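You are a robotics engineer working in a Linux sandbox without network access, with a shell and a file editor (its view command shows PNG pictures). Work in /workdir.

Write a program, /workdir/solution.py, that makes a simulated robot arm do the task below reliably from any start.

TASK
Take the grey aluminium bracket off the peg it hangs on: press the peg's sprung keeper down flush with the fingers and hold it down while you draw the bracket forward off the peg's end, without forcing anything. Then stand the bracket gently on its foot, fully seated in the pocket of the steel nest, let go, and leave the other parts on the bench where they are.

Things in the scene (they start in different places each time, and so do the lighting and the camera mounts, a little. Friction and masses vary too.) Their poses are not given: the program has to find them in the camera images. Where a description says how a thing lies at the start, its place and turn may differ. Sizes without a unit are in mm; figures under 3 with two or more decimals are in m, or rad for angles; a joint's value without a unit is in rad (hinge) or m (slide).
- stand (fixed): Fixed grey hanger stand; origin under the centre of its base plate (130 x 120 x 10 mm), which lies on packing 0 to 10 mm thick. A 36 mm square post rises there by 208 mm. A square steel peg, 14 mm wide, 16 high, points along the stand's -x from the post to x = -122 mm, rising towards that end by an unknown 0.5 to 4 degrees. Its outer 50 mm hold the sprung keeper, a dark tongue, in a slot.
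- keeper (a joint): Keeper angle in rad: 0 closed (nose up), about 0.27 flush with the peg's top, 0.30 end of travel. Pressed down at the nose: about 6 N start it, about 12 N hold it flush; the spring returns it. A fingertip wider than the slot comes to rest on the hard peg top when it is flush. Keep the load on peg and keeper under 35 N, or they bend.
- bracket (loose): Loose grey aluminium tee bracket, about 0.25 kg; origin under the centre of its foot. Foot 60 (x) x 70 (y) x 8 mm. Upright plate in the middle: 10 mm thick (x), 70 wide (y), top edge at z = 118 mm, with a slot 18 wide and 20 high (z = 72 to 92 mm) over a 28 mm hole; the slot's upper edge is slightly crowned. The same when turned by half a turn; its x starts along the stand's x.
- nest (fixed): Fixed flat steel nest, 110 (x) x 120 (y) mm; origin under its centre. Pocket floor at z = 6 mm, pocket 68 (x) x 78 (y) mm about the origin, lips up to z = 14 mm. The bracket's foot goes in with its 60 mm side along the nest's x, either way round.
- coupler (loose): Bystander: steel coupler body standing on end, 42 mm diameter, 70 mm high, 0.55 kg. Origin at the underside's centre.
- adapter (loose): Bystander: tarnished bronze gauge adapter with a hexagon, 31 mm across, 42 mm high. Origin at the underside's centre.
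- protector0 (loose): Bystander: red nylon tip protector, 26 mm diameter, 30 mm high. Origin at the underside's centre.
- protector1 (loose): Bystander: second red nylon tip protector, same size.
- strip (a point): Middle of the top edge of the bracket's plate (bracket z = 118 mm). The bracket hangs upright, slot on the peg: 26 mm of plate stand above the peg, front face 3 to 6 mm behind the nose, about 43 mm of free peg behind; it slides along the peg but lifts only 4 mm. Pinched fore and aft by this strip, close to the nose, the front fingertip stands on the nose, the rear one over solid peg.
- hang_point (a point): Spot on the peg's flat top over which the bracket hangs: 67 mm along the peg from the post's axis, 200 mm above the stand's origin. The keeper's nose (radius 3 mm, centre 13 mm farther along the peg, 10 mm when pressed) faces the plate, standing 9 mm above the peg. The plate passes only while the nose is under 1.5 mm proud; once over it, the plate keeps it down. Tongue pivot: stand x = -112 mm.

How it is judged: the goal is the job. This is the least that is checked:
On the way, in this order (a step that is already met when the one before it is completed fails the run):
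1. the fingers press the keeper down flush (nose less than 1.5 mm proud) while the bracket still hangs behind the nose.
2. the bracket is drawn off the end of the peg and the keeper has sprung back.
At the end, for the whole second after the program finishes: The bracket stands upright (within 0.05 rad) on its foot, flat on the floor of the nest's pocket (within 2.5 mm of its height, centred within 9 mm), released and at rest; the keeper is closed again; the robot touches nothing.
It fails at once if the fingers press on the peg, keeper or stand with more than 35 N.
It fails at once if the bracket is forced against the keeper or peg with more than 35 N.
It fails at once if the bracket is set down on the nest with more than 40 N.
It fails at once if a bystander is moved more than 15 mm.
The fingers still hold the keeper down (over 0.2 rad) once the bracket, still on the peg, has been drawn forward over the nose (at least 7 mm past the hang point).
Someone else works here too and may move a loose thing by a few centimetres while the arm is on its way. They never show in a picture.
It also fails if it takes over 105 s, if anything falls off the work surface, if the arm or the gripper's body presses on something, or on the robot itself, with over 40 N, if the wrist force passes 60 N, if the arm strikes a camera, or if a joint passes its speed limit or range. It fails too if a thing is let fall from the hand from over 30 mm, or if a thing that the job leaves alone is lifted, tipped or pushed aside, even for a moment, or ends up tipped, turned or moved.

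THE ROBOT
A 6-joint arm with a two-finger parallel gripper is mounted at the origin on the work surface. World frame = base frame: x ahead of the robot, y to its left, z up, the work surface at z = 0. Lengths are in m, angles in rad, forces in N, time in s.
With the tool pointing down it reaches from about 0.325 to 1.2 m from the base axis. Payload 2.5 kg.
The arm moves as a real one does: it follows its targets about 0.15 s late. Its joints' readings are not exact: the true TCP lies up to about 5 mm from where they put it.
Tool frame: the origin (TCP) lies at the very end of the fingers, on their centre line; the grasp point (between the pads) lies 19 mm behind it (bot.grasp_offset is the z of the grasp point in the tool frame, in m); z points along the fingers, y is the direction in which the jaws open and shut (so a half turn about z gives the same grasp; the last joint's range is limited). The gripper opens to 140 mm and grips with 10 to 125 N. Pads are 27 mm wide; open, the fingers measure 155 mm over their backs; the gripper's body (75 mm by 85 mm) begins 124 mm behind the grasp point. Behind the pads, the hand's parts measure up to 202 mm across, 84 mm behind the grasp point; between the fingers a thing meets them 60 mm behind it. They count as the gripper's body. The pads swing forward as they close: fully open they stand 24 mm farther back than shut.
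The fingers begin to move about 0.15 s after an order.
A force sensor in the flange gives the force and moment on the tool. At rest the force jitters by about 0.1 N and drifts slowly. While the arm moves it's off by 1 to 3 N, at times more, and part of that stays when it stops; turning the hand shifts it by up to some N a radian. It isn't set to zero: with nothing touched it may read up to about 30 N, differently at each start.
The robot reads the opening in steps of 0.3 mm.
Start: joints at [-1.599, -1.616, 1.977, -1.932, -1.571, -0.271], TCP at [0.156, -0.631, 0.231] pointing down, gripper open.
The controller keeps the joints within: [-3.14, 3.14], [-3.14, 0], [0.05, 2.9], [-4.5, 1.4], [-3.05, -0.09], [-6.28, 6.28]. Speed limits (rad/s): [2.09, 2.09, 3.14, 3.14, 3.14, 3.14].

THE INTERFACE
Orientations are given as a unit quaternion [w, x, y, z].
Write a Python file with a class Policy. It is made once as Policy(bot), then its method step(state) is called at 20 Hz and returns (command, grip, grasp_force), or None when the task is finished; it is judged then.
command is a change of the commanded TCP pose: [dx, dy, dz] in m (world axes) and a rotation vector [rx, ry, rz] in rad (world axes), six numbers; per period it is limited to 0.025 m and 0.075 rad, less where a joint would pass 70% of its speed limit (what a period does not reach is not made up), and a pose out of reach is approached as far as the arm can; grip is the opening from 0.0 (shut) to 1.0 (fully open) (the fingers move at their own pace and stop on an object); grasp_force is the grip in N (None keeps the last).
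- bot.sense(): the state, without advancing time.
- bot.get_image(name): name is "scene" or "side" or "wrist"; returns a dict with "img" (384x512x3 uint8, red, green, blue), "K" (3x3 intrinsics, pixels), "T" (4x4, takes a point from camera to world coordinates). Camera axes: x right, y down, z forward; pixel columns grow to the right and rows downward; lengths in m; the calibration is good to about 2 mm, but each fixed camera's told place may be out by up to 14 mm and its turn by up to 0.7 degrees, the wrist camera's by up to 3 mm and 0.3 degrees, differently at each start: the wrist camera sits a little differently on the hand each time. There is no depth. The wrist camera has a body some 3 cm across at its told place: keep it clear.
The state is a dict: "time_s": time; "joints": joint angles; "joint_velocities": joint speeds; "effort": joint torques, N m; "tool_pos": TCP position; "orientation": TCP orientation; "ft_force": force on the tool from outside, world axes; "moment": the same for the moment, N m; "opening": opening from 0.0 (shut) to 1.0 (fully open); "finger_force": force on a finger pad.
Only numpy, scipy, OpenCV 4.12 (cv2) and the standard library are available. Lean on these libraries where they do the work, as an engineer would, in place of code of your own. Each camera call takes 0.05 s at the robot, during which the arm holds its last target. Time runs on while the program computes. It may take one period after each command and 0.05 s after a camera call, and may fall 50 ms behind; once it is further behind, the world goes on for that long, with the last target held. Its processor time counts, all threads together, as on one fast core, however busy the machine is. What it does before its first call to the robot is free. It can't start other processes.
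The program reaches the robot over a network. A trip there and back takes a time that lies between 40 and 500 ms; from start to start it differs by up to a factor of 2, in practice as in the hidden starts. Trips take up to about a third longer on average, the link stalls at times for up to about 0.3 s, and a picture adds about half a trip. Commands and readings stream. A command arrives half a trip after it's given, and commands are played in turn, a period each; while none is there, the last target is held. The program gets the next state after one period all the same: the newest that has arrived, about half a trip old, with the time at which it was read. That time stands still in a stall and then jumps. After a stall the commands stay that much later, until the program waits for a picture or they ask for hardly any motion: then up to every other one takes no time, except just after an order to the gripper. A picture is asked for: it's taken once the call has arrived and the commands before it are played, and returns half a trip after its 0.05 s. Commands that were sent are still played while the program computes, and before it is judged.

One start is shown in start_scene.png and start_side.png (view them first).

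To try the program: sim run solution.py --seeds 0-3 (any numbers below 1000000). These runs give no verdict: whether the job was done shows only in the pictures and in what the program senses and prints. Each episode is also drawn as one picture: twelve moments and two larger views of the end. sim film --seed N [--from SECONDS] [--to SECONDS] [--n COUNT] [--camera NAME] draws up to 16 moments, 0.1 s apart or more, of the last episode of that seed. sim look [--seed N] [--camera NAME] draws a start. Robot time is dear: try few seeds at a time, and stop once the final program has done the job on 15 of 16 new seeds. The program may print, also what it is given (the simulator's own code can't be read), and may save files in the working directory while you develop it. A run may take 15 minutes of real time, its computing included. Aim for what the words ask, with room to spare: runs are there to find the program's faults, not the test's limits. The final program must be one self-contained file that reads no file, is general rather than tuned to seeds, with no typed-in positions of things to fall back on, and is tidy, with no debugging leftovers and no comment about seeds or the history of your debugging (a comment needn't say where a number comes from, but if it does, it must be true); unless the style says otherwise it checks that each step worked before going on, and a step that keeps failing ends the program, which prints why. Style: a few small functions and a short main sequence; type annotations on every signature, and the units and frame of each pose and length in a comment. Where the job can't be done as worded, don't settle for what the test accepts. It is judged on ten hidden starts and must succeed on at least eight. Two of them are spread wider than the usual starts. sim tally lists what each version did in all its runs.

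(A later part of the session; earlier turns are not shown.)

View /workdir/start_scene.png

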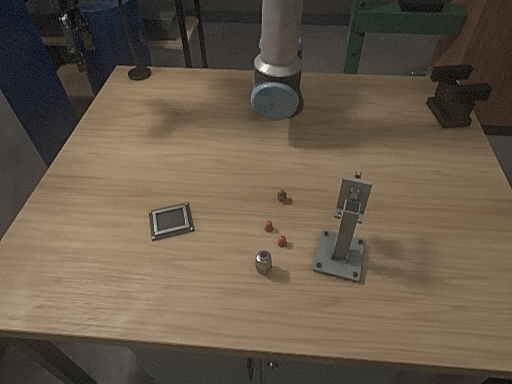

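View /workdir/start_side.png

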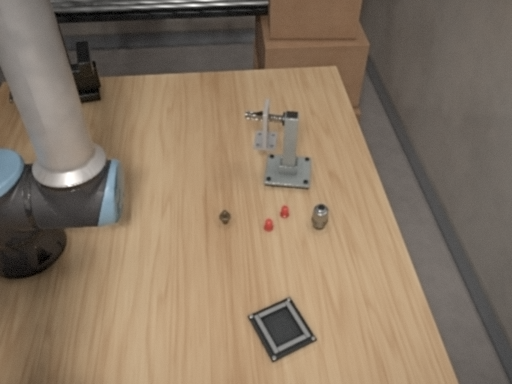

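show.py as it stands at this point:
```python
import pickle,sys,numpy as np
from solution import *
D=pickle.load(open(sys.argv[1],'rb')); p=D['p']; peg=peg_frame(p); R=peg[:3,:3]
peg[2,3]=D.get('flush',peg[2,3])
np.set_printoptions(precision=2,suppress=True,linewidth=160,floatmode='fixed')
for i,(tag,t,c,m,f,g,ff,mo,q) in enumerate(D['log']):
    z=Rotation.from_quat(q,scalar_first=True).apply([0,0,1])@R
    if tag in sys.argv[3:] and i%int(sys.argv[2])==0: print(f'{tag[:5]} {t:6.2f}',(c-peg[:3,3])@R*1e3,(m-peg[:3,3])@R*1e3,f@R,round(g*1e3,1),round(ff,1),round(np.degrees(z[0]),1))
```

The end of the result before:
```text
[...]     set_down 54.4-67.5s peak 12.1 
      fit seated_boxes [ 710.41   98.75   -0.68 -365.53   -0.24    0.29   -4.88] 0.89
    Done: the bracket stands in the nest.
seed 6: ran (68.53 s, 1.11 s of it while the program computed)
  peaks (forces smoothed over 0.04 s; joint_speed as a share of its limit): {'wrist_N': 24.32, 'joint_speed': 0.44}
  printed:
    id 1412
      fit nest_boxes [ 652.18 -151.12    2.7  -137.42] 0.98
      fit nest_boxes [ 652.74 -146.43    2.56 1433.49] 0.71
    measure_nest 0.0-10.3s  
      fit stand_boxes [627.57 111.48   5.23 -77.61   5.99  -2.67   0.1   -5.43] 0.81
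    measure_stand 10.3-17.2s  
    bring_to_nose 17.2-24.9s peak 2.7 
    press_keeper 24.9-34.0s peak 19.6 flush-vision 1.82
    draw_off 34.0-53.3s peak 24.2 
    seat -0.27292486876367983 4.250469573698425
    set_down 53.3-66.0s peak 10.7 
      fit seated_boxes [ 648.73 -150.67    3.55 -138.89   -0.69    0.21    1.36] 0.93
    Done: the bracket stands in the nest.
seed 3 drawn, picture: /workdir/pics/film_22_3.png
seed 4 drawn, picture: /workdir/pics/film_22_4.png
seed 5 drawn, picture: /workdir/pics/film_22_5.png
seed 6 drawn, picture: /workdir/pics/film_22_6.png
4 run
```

```bash
cd /workdir; python3 show.py data/r_596.pkl 6 press_keeper draw_off | sed -n 5,62p; echo;  python3 show.py data/r_2224.pkl 3 draw_off | head -90; echo; python3 show.py data/r_3417.pkl 4 draw_off | head -60
```

```text
press  26.60 [-2.23  0.00 11.70] [-2.27  0.01 12.82] [0.05 0.09 0.28] 12.1 0.0 3.0
press  26.92 [-2.21  0.00 10.80] [-2.26  0.00 11.87] [ 0.10 -0.22  0.10] 12.1 0.0 3.0
press  27.21 [-2.20  0.00  9.90] [-2.23  0.01 10.99] [ 0.01 -0.22  0.05] 12.1 0.0 3.0
press  27.50 [-2.18  0.00  9.00] [-2.21  0.00 10.10] [-0.26 -0.10 -0.31] 12.1 0.0 3.0
press  27.82 [-2.16  0.00  8.10] [-2.12 -0.05  9.34] [-1.37  0.28  3.75] 12.1 1.8 3.0
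press  28.08 [-2.14  0.00  7.20] [-1.98 -0.13  8.80] [-1.21  1.11  6.06] 12.1 3.1 3.0
press  28.40 [-2.12  0.00  6.30] [-1.78 -0.19  8.06] [0.40 1.66 7.44] 12.1 3.7 3.1
press  28.70 [-2.11  0.00  5.40] [-1.58 -0.22  7.34] [1.72 2.56 8.44] 12.1 4.2 3.1
press  29.01 [-2.09  0.00  4.50] [-1.37 -0.24  6.60] [3.26 2.80 9.52] 12.1 4.6 3.1
press  29.31 [-2.07  0.00  3.60] [-1.20 -0.27  5.83] [ 4.21  3.34 10.73] 12.1 5.0 3.1
press  29.61 [-2.05  0.00  2.70] [-1.03 -0.29  5.09] [ 5.45  3.98 12.01] 12.1 5.7 3.1
press  29.88 [-2.04  0.00  1.80] [-0.87 -0.32  4.42] [ 6.78  4.24 13.00] 12.1 6.2 3.2
press  30.21 [-2.02  0.00  0.90] [-0.69 -0.37  3.61] [ 7.90  4.38 13.88] 12.1 6.6 3.2
press  30.51 [-2.00  0.00  0.11] [-0.53 -0.39  2.83] [ 8.98  4.69 14.20] 12.1 7.1 3.2
press  30.82 [-2.00  0.00 -0.13] [-0.37 -0.40  2.08] [10.32  5.16 14.70] 12.1 7.4 3.2
press  31.10 [-1.99  0.00 -0.37] [-0.32 -0.42  1.83] [10.41  5.11 14.87] 12.1 7.4 3.2
press  31.41 [-1.99  0.00 -0.61] [-0.28 -0.39  1.60] [10.70  5.32 15.03] 12.1 7.5 3.2
press  31.72 [-1.98  0.00 -0.85] [-0.24 -0.42  1.39] [11.17  5.19 15.15] 12.1 7.6 3.2
press  32.00 [-1.98  0.00 -1.09] [-0.19 -0.43  1.20] [11.56  5.34 15.19] 12.1 7.7 3.2
press  32.29 [-1.97  0.00 -1.33] [-0.16 -0.45  0.99] [11.45  5.62 15.46] 12.1 7.9 3.3
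press  32.61 [-1.97  0.00 -1.57] [-0.13 -0.43  0.75] [11.96  5.34 15.41] 12.1 7.9 3.3
press  32.91 [-1.96  0.00 -1.81] [-0.09 -0.44  0.55] [12.34  5.48 15.59] 12.1 7.9 3.3
press  33.21 [-1.96  0.00 -2.05] [-0.06 -0.44  0.33] [12.36  5.77 16.04] 12.1 8.1 3.3
press  33.51 [-1.95  0.00 -2.29] [-0.02 -0.47  0.12] [12.20  5.88 16.59] 12.1 8.5 3.3
press  33.80 [-1.95  0.00 -2.53] [ 0.03 -0.48  0.04] [11.47  6.74 18.94] 12.1 9.7 3.3
draw_  34.12 [-1.96  0.00 -1.83] [ 0.05 -0.51 -0.06] [10.23  7.70 21.49] 12.1 10.9 3.3
draw_  34.39 [-1.96  0.00 -1.83] [-0.03 -0.45  0.21] [12.76  5.59 15.44] 12.1 7.9 3.3
draw_  34.72 [-1.96  0.00 -1.83] [-0.19 -0.50  0.33] [ 9.26  6.42 18.24] 7.9 63.5 3.3
draw_  35.01 [-2.59  0.13 -1.78] [-0.18 -0.50  0.34] [ 9.21  6.41 18.12] 7.9 63.5 3.3
draw_  35.31 [-3.34  0.26 -1.73] [-0.45 -0.39  0.42] [13.98  5.18 15.11] 7.9 66.0 3.3
draw_  35.60 [-3.98  0.38 -1.73] [-0.81 -0.35  0.63] [18.97  4.51 14.52] 7.9 70.3 3.3
draw_  35.91 [-4.14  0.48 -1.85] [-1.13 -0.37  1.01] [22.84  4.71 15.63] 7.9 73.3 3.4
draw_  36.21 [-3.95  0.59 -2.06] [-1.21 -0.34  1.06] [23.79  4.19 16.06] 7.9 74.4 3.4
draw_  36.51 [-3.74  0.67 -2.22] [-1.09 -0.22  0.85] [23.31  4.17 15.77] 7.9 74.1 3.4
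draw_  36.80 [-3.72  0.73 -2.31] [-0.96 -0.19  0.64] [22.56  3.34 15.55] 7.9 73.2 3.4
draw_  37.08 [-3.80  0.78 -2.33] [-0.93 -0.14  0.54] [22.21  3.11 15.63] 7.9 73.1 3.4
draw_  37.42 [-3.83  0.82 -2.34] [-0.97 -0.13  0.54] [22.67  2.82 15.76] 7.9 73.3 3.4
draw_  37.71 [-3.83  0.86 -2.36] [-0.98 -0.12  0.54] [22.93  2.58 15.66] 7.9 73.5 3.4
draw_  37.98 [-3.83  0.89 -2.38] [-0.98 -0.10  0.56] [22.99  2.36 15.86] 7.9 73.5 3.4
draw_  38.31 [-3.85  0.92 -2.40] [-0.98 -0.08  0.55] [22.94  2.23 15.74] 7.9 73.5 3.4
draw_  38.58 [-3.84  0.94 -2.41] [-0.99 -0.06  0.52] [23.02  2.00 15.83] 7.9 73.6 3.4
draw_  38.90 [-3.82  0.96 -2.42] [-0.97 -0.07  0.52] [23.04  1.90 15.88] 7.9 73.6 3.4
draw_  39.21 [-3.83  0.98 -2.43] [-0.98 -0.07  0.51] [23.08  1.74 15.91] 7.9 73.5 3.4
draw_  39.51 [-3.83  0.99 -2.44] [-0.96 -0.03  0.52] [23.08  1.64 15.99] 7.9 73.5 3.4
draw_  39.82 [-3.83  1.00 -2.44] [-0.97 -0.05  0.50] [22.90  1.75 16.02] 7.9 73.5 3.4
draw_  40.11 [-3.83  1.01 -2.44] [-0.96 -0.03  0.50] [23.12  1.47 16.02] 7.9 73.5 3.4
draw_  40.40 [-3.85  1.03 -2.45] [-0.97 -0.04  0.52] [22.84  1.35 15.90] 7.9 73.5 3.4
draw_  40.71 [-3.85  1.03 -2.45] [-0.97 -0.02  0.52] [22.90  1.38 15.73] 7.9 73.6 3.4
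draw_  41.01 [-3.85  1.04 -2.46] [-0.96 -0.02  0.53] [22.99  1.35 15.77] 7.9 73.6 3.4
draw_  41.31 [-3.84  1.05 -2.46] [-0.97 -0.00  0.51] [23.06  1.24 15.98] 7.9 73.6 3.4
draw_  41.61 [-3.83  1.05 -2.47] [-0.97 -0.02  0.53] [22.94  1.14 15.79] 7.9 73.6 3.4
draw_  41.90 [-3.85  1.06 -2.48] [-0.97 -0.02  0.51] [22.91  1.05 15.87] 7.9 73.5 3.4
draw_  42.21 [-3.87  1.06 -2.48] [-0.96  0.01  0.50] [22.84  1.21 15.86] 7.9 73.6 3.4
draw_  42.51 [-3.87  1.06 -2.48] [-1.00 -0.02  0.48] [23.09  0.94 15.72] 7.9 73.6 3.4
draw_  42.81 [-3.87  1.07 -2.48] [-0.99 -0.04  0.51] [23.09  1.08 15.76] 7.9 73.6 3.4
draw_  43.11 [-3.88  1.07 -2.49] [-0.98  0.02  0.49] [23.08  0.90 15.77] 7.9 73.7 3.4
draw_  43.41 [-3.87  1.07 -2.48] [-0.98 -0.02  0.52] [23.05  0.90 15.85] 7.9 73.7 3.4
draw_  43.71 [-3.87  1.08 -2.49] [-0.96 -0.00  0.51] [23.03  0.93 15.75] 7.9 73.6 3.4

draw_  34.32 [-1.85 -0.00 -2.28] [-0.01 -0.32 -0.01] [ 8.24  4.70 18.13] 12.1 8.7 3.3
draw_  34.46 [-1.88 -0.00 -1.83] [ 0.01 -0.32 -0.07] [ 7.90  5.09 18.92] 12.1 9.2 3.3
draw_  34.61 [-1.88 -0.00 -1.83] [ 0.02 -0.31 -0.04] [ 7.66  5.03 18.78] 12.1 9.2 3.3
draw_  34.77 [-1.88 -0.00 -1.83] [-0.07 -0.27  0.15] [ 9.55  4.18 14.61] 12.1 7.0 3.3
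draw_  34.92 [-1.88 -0.00 -1.83] [-0.33 -0.31  0.27] [ 4.86  4.07 17.99] 7.9 58.9 3.2
draw_  35.08 [-1.88 -0.00 -1.83] [-0.34 -0.31  0.27] [ 4.80  4.15 17.77] 7.9 58.8 3.2
draw_  35.21 [-2.01  0.02 -1.81] [-0.34 -0.32  0.27] [ 4.78  3.99 17.77] 7.9 58.8 3.2
draw_  35.36 [-2.38  0.06 -1.78] [-0.34 -0.31  0.27] [ 4.83  4.17 17.75] 7.9 58.8 3.2
draw_  35.52 [-2.76  0.11 -1.74] [-0.36 -0.34  0.28] [ 5.06  4.22 17.48] 7.9 58.9 3.2
draw_  35.65 [-3.13  0.16 -1.71] [-0.51 -0.35  0.30] [ 7.28  3.41 15.87] 7.9 60.3 3.2
draw_  35.79 [-3.51  0.21 -1.68] [-0.69 -0.31  0.36] [10.02  3.04 14.03] 7.9 62.4 3.3
draw_  35.98 [-3.88  0.25 -1.67] [-0.94 -0.26  0.46] [13.27  2.83 13.13] 7.9 64.7 3.3
draw_  36.09 [-4.26  0.29 -1.69] [-1.08 -0.29  0.62] [14.89  2.89 13.44] 7.9 65.7 3.3
draw_  36.24 [-4.63  0.33 -1.74] [-1.26 -0.27  0.81] [16.40  2.88 13.83] 7.9 66.8 3.3
draw_  36.42 [-5.01  0.38 -1.80] [-1.85 -0.29  0.73] [14.53  1.64 13.32] 7.9 65.5 3.3
draw_  36.58 [-5.38  0.42 -1.84] [-2.26 -0.29  0.69] [14.64  0.87 13.32] 7.9 65.5 3.3
draw_  36.72 [-5.76  0.46 -1.87] [-2.58 -0.28  0.68] [14.48  0.58 13.35] 7.9 65.6 3.3
draw_  36.88 [-6.13  0.50 -1.90] [-2.98 -0.26  0.63] [14.54  0.16 13.10] 7.9 65.6 3.3
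draw_  37.02 [-6.51  0.54 -1.93] [-3.28 -0.26  0.64] [15.60 -0.10 13.36] 7.9 66.8 3.3
draw_  37.17 [-6.88  0.58 -1.97] [-3.46 -0.27  0.79] [16.94  0.02 13.83] 7.9 68.5 3.4
draw_  37.19 [-7.01  0.60 -1.99] [-3.50 -0.25  0.81] [17.30  0.05 13.80] 7.9 68.8 3.4
draw_  37.48 [-7.13  0.61 -2.00] [-4.35 -0.23  0.59] [14.40 -0.73 13.27] 7.9 65.8 3.3
draw_  37.62 [-7.51  0.64 -2.01] [-4.44 -0.21  0.57] [15.40 -0.79 13.50] 7.9 66.4 3.3
draw_  37.76 [-7.88  0.67 -2.03] [-4.57 -0.19  0.65] [15.25 -0.67 13.75] 7.9 66.5 3.3
draw_  37.92 [-8.26  0.70 -2.06] [-4.92 -0.19  0.65] [16.96 -0.69 13.62] 7.9 67.2 3.3
draw_  38.07 [-8.63  0.72 -2.09] [-5.25 -0.17  0.63] [16.89 -0.80 13.69] 7.9 67.3 3.3
draw_  38.21 [-9.00  0.75 -2.12] [-5.59 -0.13  0.64] [15.72 -0.92 13.51] 7.9 66.9 3.3
draw_  38.36 [-9.38  0.76 -2.13] [-6.03 -0.13  0.54] [16.45 -0.93 13.49] 7.9 67.1 3.3
draw_  38.52 [-9.75  0.78 -2.12] [-6.66 -0.06  0.33] [12.32 -1.31 13.50] 7.9 64.3 3.3
draw_  38.67 [-10.13   0.78  -2.08] [-7.19 -0.06  0.26] [ 9.11 -1.11 15.43] 7.9 61.9 3.3
draw_  38.82 [-10.50   0.78  -2.04] [-7.64  0.01  0.25] [ 8.84 -1.09 15.53] 7.9 60.5 3.3
draw_  38.96 [-10.88   0.78  -2.00] [-8.04  0.01  0.24] [ 8.35 -0.62 15.60] 7.9 59.1 3.3
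draw_  39.10 [-11.25   0.78  -1.96] [-8.37  0.04  0.26] [ 9.41 -0.83 14.91] 7.9 56.8 3.3
draw_  39.27 [-11.63   0.77  -1.91] [-8.79  0.04  0.25] [ 9.91 -0.87 14.54] 7.9 53.0 3.3
draw_  39.42 [-12.00   0.76  -1.88] [-9.14  0.09  0.29] [10.47 -0.59 13.72] 7.9 51.1 3.3
draw_  39.56 [-12.38   0.75  -1.84] [-9.55  0.09  0.28] [ 8.56 -0.08 14.77] 7.9 51.3 3.3
draw_  39.73 [-12.75   0.73  -1.80] [-10.08   0.10   0.26] [ 7.10 -0.04 15.10] 7.9 51.5 3.3
draw_  39.87 [-13.13   0.72  -1.76] [-10.55   0.09   0.25] [ 6.11  0.22 15.52] 7.9 52.0 3.2
draw_  40.02 [-13.50   0.71  -1.72] [-11.00   0.08   0.25] [ 5.39  0.02 15.67] 7.9 52.0 3.2
draw_  40.17 [-13.88   0.69  -1.68] [-11.38   0.08   0.26] [ 4.69 -0.13 15.95] 7.9 52.1 3.2
draw_  40.32 [-14.25   0.69  -1.65] [-11.84   0.05   0.28] [ 3.67  0.00 16.08] 7.9 52.4 3.2
draw_  40.47 [-14.63   0.68  -1.60] [-12.31   0.06   0.23] [ 2.71 -0.56 16.47] 7.9 52.6 3.2
draw_  40.62 [-15.00   0.67  -1.56] [-12.71   0.06   0.27] [ 2.08 -0.10 16.27] 7.9 52.6 3.2
draw_  40.77 [-15.38   0.66  -1.52] [-13.13   0.04   0.25] [ 2.42 -0.26 16.00] 7.9 52.4 3.2
draw_  40.92 [-15.75   0.65  -1.48] [-13.52   0.03   0.27] [ 1.90 -0.33 15.90] 7.9 52.2 3.2
draw_  41.08 [-16.13   0.65  -1.45] [-13.94   0.08   0.28] [ 2.15 -0.22 15.67] 7.9 51.9 3.2
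draw_  41.23 [-16.50   0.64  -1.41] [-14.34   0.06   0.28] [ 2.27 -0.20 15.39] 7.9 51.8 3.2
draw_  41.37 [-16.88   0.63  -1.38] [-14.70   0.05   0.30] [ 1.87 -0.20 15.47] 7.9 51.6 3.2
draw_  41.52 [-17.25   0.62  -1.35] [-15.12   0.06   0.30] [ 1.98 -0.09 15.05] 7.9 51.5 3.2
draw_  41.67 [-17.63   0.61  -1.32] [-15.54   0.06   0.32] [ 2.08  0.03 14.61] 7.9 51.2 3.2
draw_  41.81 [-18.00   0.60  -1.29] [-15.82   0.06   0.33] [ 3.38 -0.01 13.88] 7.9 50.5 3.2
draw_  41.97 [-18.38   0.60  -1.27] [-16.16   0.06   0.36] [ 4.64  0.10 13.11] 7.9 49.6 3.2
draw_  42.12 [-18.75   0.59  -1.26] [-16.41   0.05   0.44] [ 6.45  0.14 12.28] 7.9 49.1 3.2
draw_  42.27 [-19.13   0.58  -1.26] [-16.64   0.03   0.56] [ 8.68  0.08 12.06] 7.9 48.6 3.2
draw_  42.38 [-19.50   0.58  -1.29] [-16.79   0.01   0.69] [ 9.49  0.17 12.19] 7.9 48.4 3.2
draw_  42.57 [-19.88   0.58  -1.35] [-17.17  -0.02   0.78] [ 9.95  0.16 12.04] 7.9 48.0 3.3
draw_  42.71 [-20.25   0.58  -1.41] [-17.36  -0.01   0.85] [11.90  0.37 12.75] 7.9 48.0 3.3
draw_  42.86 [-20.63   0.58  -1.50] [-17.51  -0.03   1.03] [13.86  0.99 12.95] 7.9 47.9 3.3
draw_  43.02 [-21.00   0.59  -1.61] [-17.73  -0.06   1.10] [15.34  1.10 13.26] 7.9 48.0 3.3
draw_  43.17 [-21.38   0.60  -1.74] [-17.92  -0.09   1.23] [17.14  1.08 13.56] 7.9 47.5 3.4
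draw_  43.32 [-21.69   0.62  -1.87] [-18.14  -0.09   1.23] [19.08  1.20 13.95] 7.9 47.3 3.4
draw_  43.46 [-21.89   0.64  -2.02] [-18.28  -0.13   1.33] [21.05  1.79 14.37] 7.9 47.0 3.4
draw_  43.62 [-21.97   0.65  -2.17] [-18.46  -0.14   1.36] [22.73  1.76 15.05] 7.9 47.3 3.4
draw_  43.77 [-21.97   0.68  -2.33] [-18.57  -0.14   1.37] [23.62  2.12 15.39] 7.9 47.7 3.5
draw_  43.90 [-21.87   0.70  -2.47] [-18.63  -0.14   1.32] [24.26  2.03 15.66] 7.9 47.5 3.5
draw_  44.08 [-21.70   0.72  -2.60] [-18.63  -0.14   1.17] [24.96  1.88 15.93] 7.9 47.4 3.5
draw_  44.21 [-21.52   0.74  -2.72] [-18.58  -0.13   1.08] [24.89  1.76 16.04] 7.9 47.3 3.5
draw_  44.35 [-21.35   0.75  -2.81] [-18.47  -0.09   0.93] [24.39  1.88 15.86] 7.9 47.2 3.5
draw_  44.52 [-21.57   0.76  -2.82] [-19.17  -0.03   0.17] [13.45  0.65 17.77] 7.9 51.5 3.4
draw_  44.67 [-21.90   0.77  -2.75] [-19.08  -0.05   0.12] [10.85  0.97 19.97] 7.9 52.4 3.3
draw_  44.83 [-22.21   0.78  -2.69] [-19.08  -0.08   0.14] [11.38  0.92 20.05] 7.9 52.5 3.4
draw_  44.93 [-22.53   0.80  -2.62] [-19.19  -0.13   0.14] [13.63  0.39 17.99] 7.9 51.9 3.4
draw_  45.10 [-22.86   0.81  -2.57] [-19.45  -0.09   0.18] [14.22  0.04 17.13] 7.9 51.3 3.4
draw_  45.27 [-23.23   0.83  -2.52] [-19.83  -0.11   0.23] [14.41 -0.28 16.40] 7.9 51.1 3.4
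draw_  45.41 [-23.60   0.84  -2.46] [-20.19  -0.08   0.20] [14.48 -0.39 16.33] 7.9 50.9 3.4
draw_  45.56 [-23.98   0.85  -2.42] [-20.59  -0.05   0.21] [14.25 -0.31 15.78] 7.9 50.7 3.3
draw_  45.71 [-24.35   0.86  -2.37] [-20.97  -0.04   0.26] [14.08 -0.83 15.45] 7.9 50.5 3.3
draw_  45.88 [-24.73   0.86  -2.33] [-21.44  -0.02   0.24] [14.10 -0.60 15.38] 7.9 50.3 3.3
draw_  46.02 [-25.10   0.86  -2.28] [-21.85  -0.01   0.24] [13.82 -0.66 15.09] 7.9 50.3 3.3
draw_  46.17 [-25.48   0.86  -2.24] [-22.20   0.01   0.26] [13.58 -0.62 14.89] 7.9 50.1 3.3
draw_  46.32 [-25.88   0.86  -2.18] [-22.60   0.05   0.26] [13.54 -0.90 14.90] 7.9 50.0 3.3
draw_  46.47 [-26.29   0.85  -2.10] [-22.96   0.04   0.31] [15.09 -0.84 14.14] 7.9 49.1 3.3
draw_  46.62 [-26.72   0.84  -2.02] [-23.39   0.05   0.33] [13.79 -0.82 13.82] 7.9 49.5 3.3
draw_  46.77 [-27.17   0.83  -1.90] [-23.88   0.07   0.33] [12.67 -0.67 13.95] 7.9 50.3 3.3
draw_  46.92 [-27.65   0.82  -1.76] [-24.55   0.09   0.23] [ 9.52 -0.45 15.24] 7.9 52.3 3.3
draw_  47.08 [-28.16   0.81  -1.57] [-25.08   0.10   0.30] [ 9.76 -0.61 14.21] 7.9 51.2 3.3
draw_  47.22 [-28.69   0.79  -1.37] [-25.53   0.12   0.34] [ 9.30 -0.43 13.39] 7.9 51.3 3.3
draw_  47.36 [-29.24   0.78  -1.16] [-26.06   0.13   0.42] [ 9.33 -0.26 12.61] 7.9 51.1 3.3
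draw_  47.52 [-29.82   0.76  -0.93] [-26.70   0.13   0.55] [ 9.08 -0.05 12.32] 7.9 51.1 3.2
draw_  47.64 [-30.43   0.73  -0.70] [-27.15   0.13   0.65] [ 8.87 -0.08 12.17] 7.9 51.1 3.2

draw_  31.54 [-1.93  0.00 -2.21] [ 0.25  0.07 -0.04] [ 6.48 -1.46 18.23] 12.1 9.0 3.3
draw_  31.75 [-1.93  0.00 -1.97] [0.29 0.08 0.03] [ 6.67 -1.47 17.12] 12.1 8.8 3.3
draw_  31.95 [-1.93  0.00 -1.97] [0.16 0.08 0.21] [ 8.78 -1.09 13.66] 12.1 6.7 3.3
draw_  32.15 [-1.93  0.00 -1.97] [0.03 0.09 0.37] [ 4.61 -1.63 17.10] 7.9 58.9 3.3
draw_  32.34 [-1.93  0.00 -1.97] [0.00 0.09 0.36] [ 4.61 -1.51 17.28] 7.9 59.2 3.3
draw_  32.54 [-2.43 -0.02 -1.94] [0.01 0.11 0.37] [ 4.75 -1.51 17.33] 7.9 59.2 3.3
draw_  32.73 [-2.93 -0.04 -1.90] [-0.12  0.08  0.35] [ 6.82 -1.28 15.85] 7.9 60.6 3.3
draw_  32.94 [-3.43 -0.05 -1.88] [-0.40  0.05  0.45] [10.19 -1.23 13.48] 7.9 62.6 3.3
draw_  33.14 [-3.93 -0.06 -1.88] [-0.68  0.04  0.55] [13.82 -0.65 12.27] 7.9 65.1 3.3
draw_  33.34 [-4.43 -0.06 -1.93] [-0.89  0.03  0.79] [15.95 -0.36 12.93] 7.9 66.5 3.4
draw_  33.53 [-4.93 -0.07 -2.03] [-1.14  0.06  0.98] [17.92 -0.25 13.30] 7.9 67.8 3.4
draw_  33.74 [-5.41 -0.08 -2.12] [-1.92  0.05  0.72] [15.49 -0.36 12.85] 7.9 66.2 3.4
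draw_  33.84 [-5.66 -0.08 -2.14] [-2.14  0.02  0.65] [15.82 -0.13 12.72] 7.9 66.2 3.4
draw_  34.13 [-5.91 -0.09 -2.15] [-2.78  0.04  0.56] [15.61 -0.03 12.73] 7.9 66.2 3.4
draw_  34.35 [-6.41 -0.09 -2.16] [-2.99  0.03  0.54] [15.80 -0.12 12.71] 7.9 66.2 3.4
draw_  34.52 [-6.91 -0.10 -2.18] [-3.20  0.04  0.66] [17.31 -0.36 13.10] 7.9 67.8 3.4
draw_  34.75 [-7.31 -0.11 -2.25] [-3.44  0.02  0.90] [19.64 -0.01 13.50] 7.9 69.7 3.4
draw_  34.95 [-7.57 -0.11 -2.38] [-3.66  0.03  1.09] [20.51  0.07 14.08] 7.9 71.4 3.5
draw_  35.14 [-7.89 -0.12 -2.48] [-4.54  0.04  0.58] [15.12  0.42 12.67] 7.9 66.5 3.4
draw_  35.34 [-8.39 -0.12 -2.46] [-4.76  0.03  0.43] [17.22  0.02 13.42] 7.9 67.4 3.4
draw_  35.52 [-8.87 -0.13 -2.45] [-5.05  0.01  0.44] [17.25  0.10 13.25] 7.9 67.6 3.4
draw_  35.74 [-9.36 -0.13 -2.43] [-5.60  0.02  0.47] [16.44  0.17 13.20] 7.9 67.0 3.4
draw_  35.94 [-9.86 -0.13 -2.41] [-6.20  0.02  0.43] [15.28  0.00 14.24] 7.9 66.4 3.4
draw_  36.15 [-10.36  -0.13  -2.38] [-6.92  0.00  0.32] [12.86  0.28 15.40] 7.9 63.6 3.4
draw_  36.34 [-10.86  -0.14  -2.33] [-7.61  0.05  0.28] [ 9.74  0.06 16.94] 7.9 60.3 3.3
draw_  36.54 [-11.36  -0.15  -2.28] [-8.16  0.04  0.29] [10.19 -0.05 16.47] 7.9 57.4 3.3
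draw_  36.74 [-11.86  -0.16  -2.23] [-8.61  0.04  0.31] [10.68  0.01 15.57] 7.9 52.9 3.3
draw_  36.95 [-12.36  -0.16  -2.19] [-9.15  0.03  0.33] [11.29  0.27 15.18] 7.9 51.2 3.3
draw_  37.14 [-12.86  -0.17  -2.15] [-9.79  0.03  0.31] [ 9.33  0.05 15.81] 7.9 52.0 3.3
draw_  37.27 [-13.24  -0.17  -2.11] [-10.15   0.03   0.31] [ 8.09  0.17 16.30] 7.9 52.2 3.3
draw_  37.54 [-13.49  -0.18  -2.09] [-10.86   0.05   0.29] [ 6.70  0.45 16.93] 7.9 52.6 3.3
draw_  37.74 [-13.99  -0.18  -2.04] [-11.17   0.04   0.32] [ 6.27  0.41 17.04] 7.9 52.7 3.3
draw_  37.95 [-14.49  -0.19  -2.00] [-11.71   0.05   0.31] [ 5.33 -0.02 17.16] 7.9 52.9 3.3
draw_  38.15 [-14.99  -0.20  -1.95] [-12.29   0.03   0.33] [ 4.07 -0.16 17.81] 7.9 53.4 3.3
draw_  38.34 [-15.49  -0.20  -1.91] [-12.83   0.03   0.34] [ 3.96 -0.30 18.11] 7.9 53.4 3.3
draw_  38.54 [-15.99  -0.21  -1.87] [-13.35   0.00   0.31] [ 4.04 -0.18 17.49] 7.9 53.0 3.3
draw_  38.73 [-16.49  -0.21  -1.83] [-13.85   0.01   0.33] [ 4.01  0.11 17.22] 7.9 52.8 3.3
draw_  38.94 [-16.86  -0.21  -1.80] [-14.40   0.01   0.38] [ 3.54 -0.25 16.66] 7.9 52.5 3.3
draw_  39.13 [-17.36  -0.21  -1.77] [-14.85  -0.02   0.37] [ 3.62  0.20 16.74] 7.9 52.4 3.3
draw_  39.34 [-17.86  -0.21  -1.74] [-15.32   0.01   0.38] [ 3.75  0.27 16.54] 7.9 52.3 3.3
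draw_  39.53 [-18.36  -0.21  -1.71] [-15.81  -0.01   0.38] [ 3.55  0.24 16.52] 7.9 52.1 3.2
draw_  39.73 [-18.86  -0.21  -1.68] [-16.27  -0.00   0.41] [ 4.57  0.41 15.90] 7.9 51.2 3.3
draw_  39.94 [-19.36  -0.21  -1.67] [-16.70  -0.02   0.44] [ 5.85  0.46 14.59] 7.9 49.7 3.3
draw_  40.14 [-19.86  -0.20  -1.66] [-17.09  -0.01   0.50] [ 8.34  0.45 13.33] 7.9 49.0 3.3
draw_  40.35 [-20.11  -0.20  -1.67] [-17.43  -0.04   0.59] [10.93  0.46 12.27] 7.9 48.7 3.3
draw_  40.55 [-20.61  -0.20  -1.71] [-17.62  -0.03   0.73] [12.58  0.35 12.17] 7.9 48.2 3.3
draw_  40.75 [-21.11  -0.19  -1.78] [-17.80  -0.04   0.85] [14.96  0.32 12.48] 7.9 48.0 3.3
draw_  40.94 [-21.61  -0.18  -1.89] [-18.00  -0.03   1.04] [17.19  0.40 13.19] 7.9 47.7 3.4
draw_  41.14 [-22.05  -0.18  -2.05] [-18.20  -0.02   1.21] [19.07  0.42 13.44] 7.9 47.4 3.4
draw_  41.33 [-22.49  -0.17  -2.18] [-18.78  -0.02   0.97] [18.51  0.15 13.04] 7.9 48.6 3.4
draw_  41.54 [-22.81  -0.17  -2.31] [-18.92  -0.03   1.10] [20.78  0.10 13.94] 7.9 48.0 3.4
draw_  41.73 [-23.16  -0.17  -2.40] [-19.85  -0.03   0.54] [14.34  0.33 12.91] 7.9 49.0 3.4
draw_  41.95 [-23.66  -0.16  -2.40] [-20.06  -0.02   0.48] [17.04 -0.11 13.71] 7.9 48.2 3.4
draw_  42.14 [-24.15  -0.16  -2.39] [-20.50  -0.02   0.45] [16.45  0.02 14.12] 7.9 48.4 3.4
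draw_  42.34 [-24.65  -0.16  -2.38] [-21.01  -0.02   0.46] [15.72 -0.16 14.76] 7.9 48.4 3.4
draw_  42.54 [-25.14  -0.15  -2.38] [-21.46  -0.02   0.49] [17.42  0.14 13.91] 7.9 47.9 3.4
draw_  42.74 [-25.64  -0.15  -2.36] [-22.05   0.01   0.44] [15.19 -0.25 14.88] 7.9 49.2 3.4
draw_  42.94 [-26.16  -0.15  -2.33] [-22.54  -0.01   0.48] [15.33 -0.23 14.67] 7.9 49.2 3.4
draw_  43.15 [-26.71  -0.15  -2.26] [-23.03  -0.00   0.50] [16.66 -0.10 13.87] 7.9 48.2 3.4
draw_  43.35 [-27.30  -0.15  -2.17] [-23.54  -0.01   0.54] [16.97  0.10 12.98] 7.9 47.7 3.4
Exception ignored on flushing sys.stdout:
BrokenPipeError: [Errno 32] Broken pipe
Exception ignored on flushing sys.stdout:
BrokenPipeError: [Errno 32] Broken pipe
```

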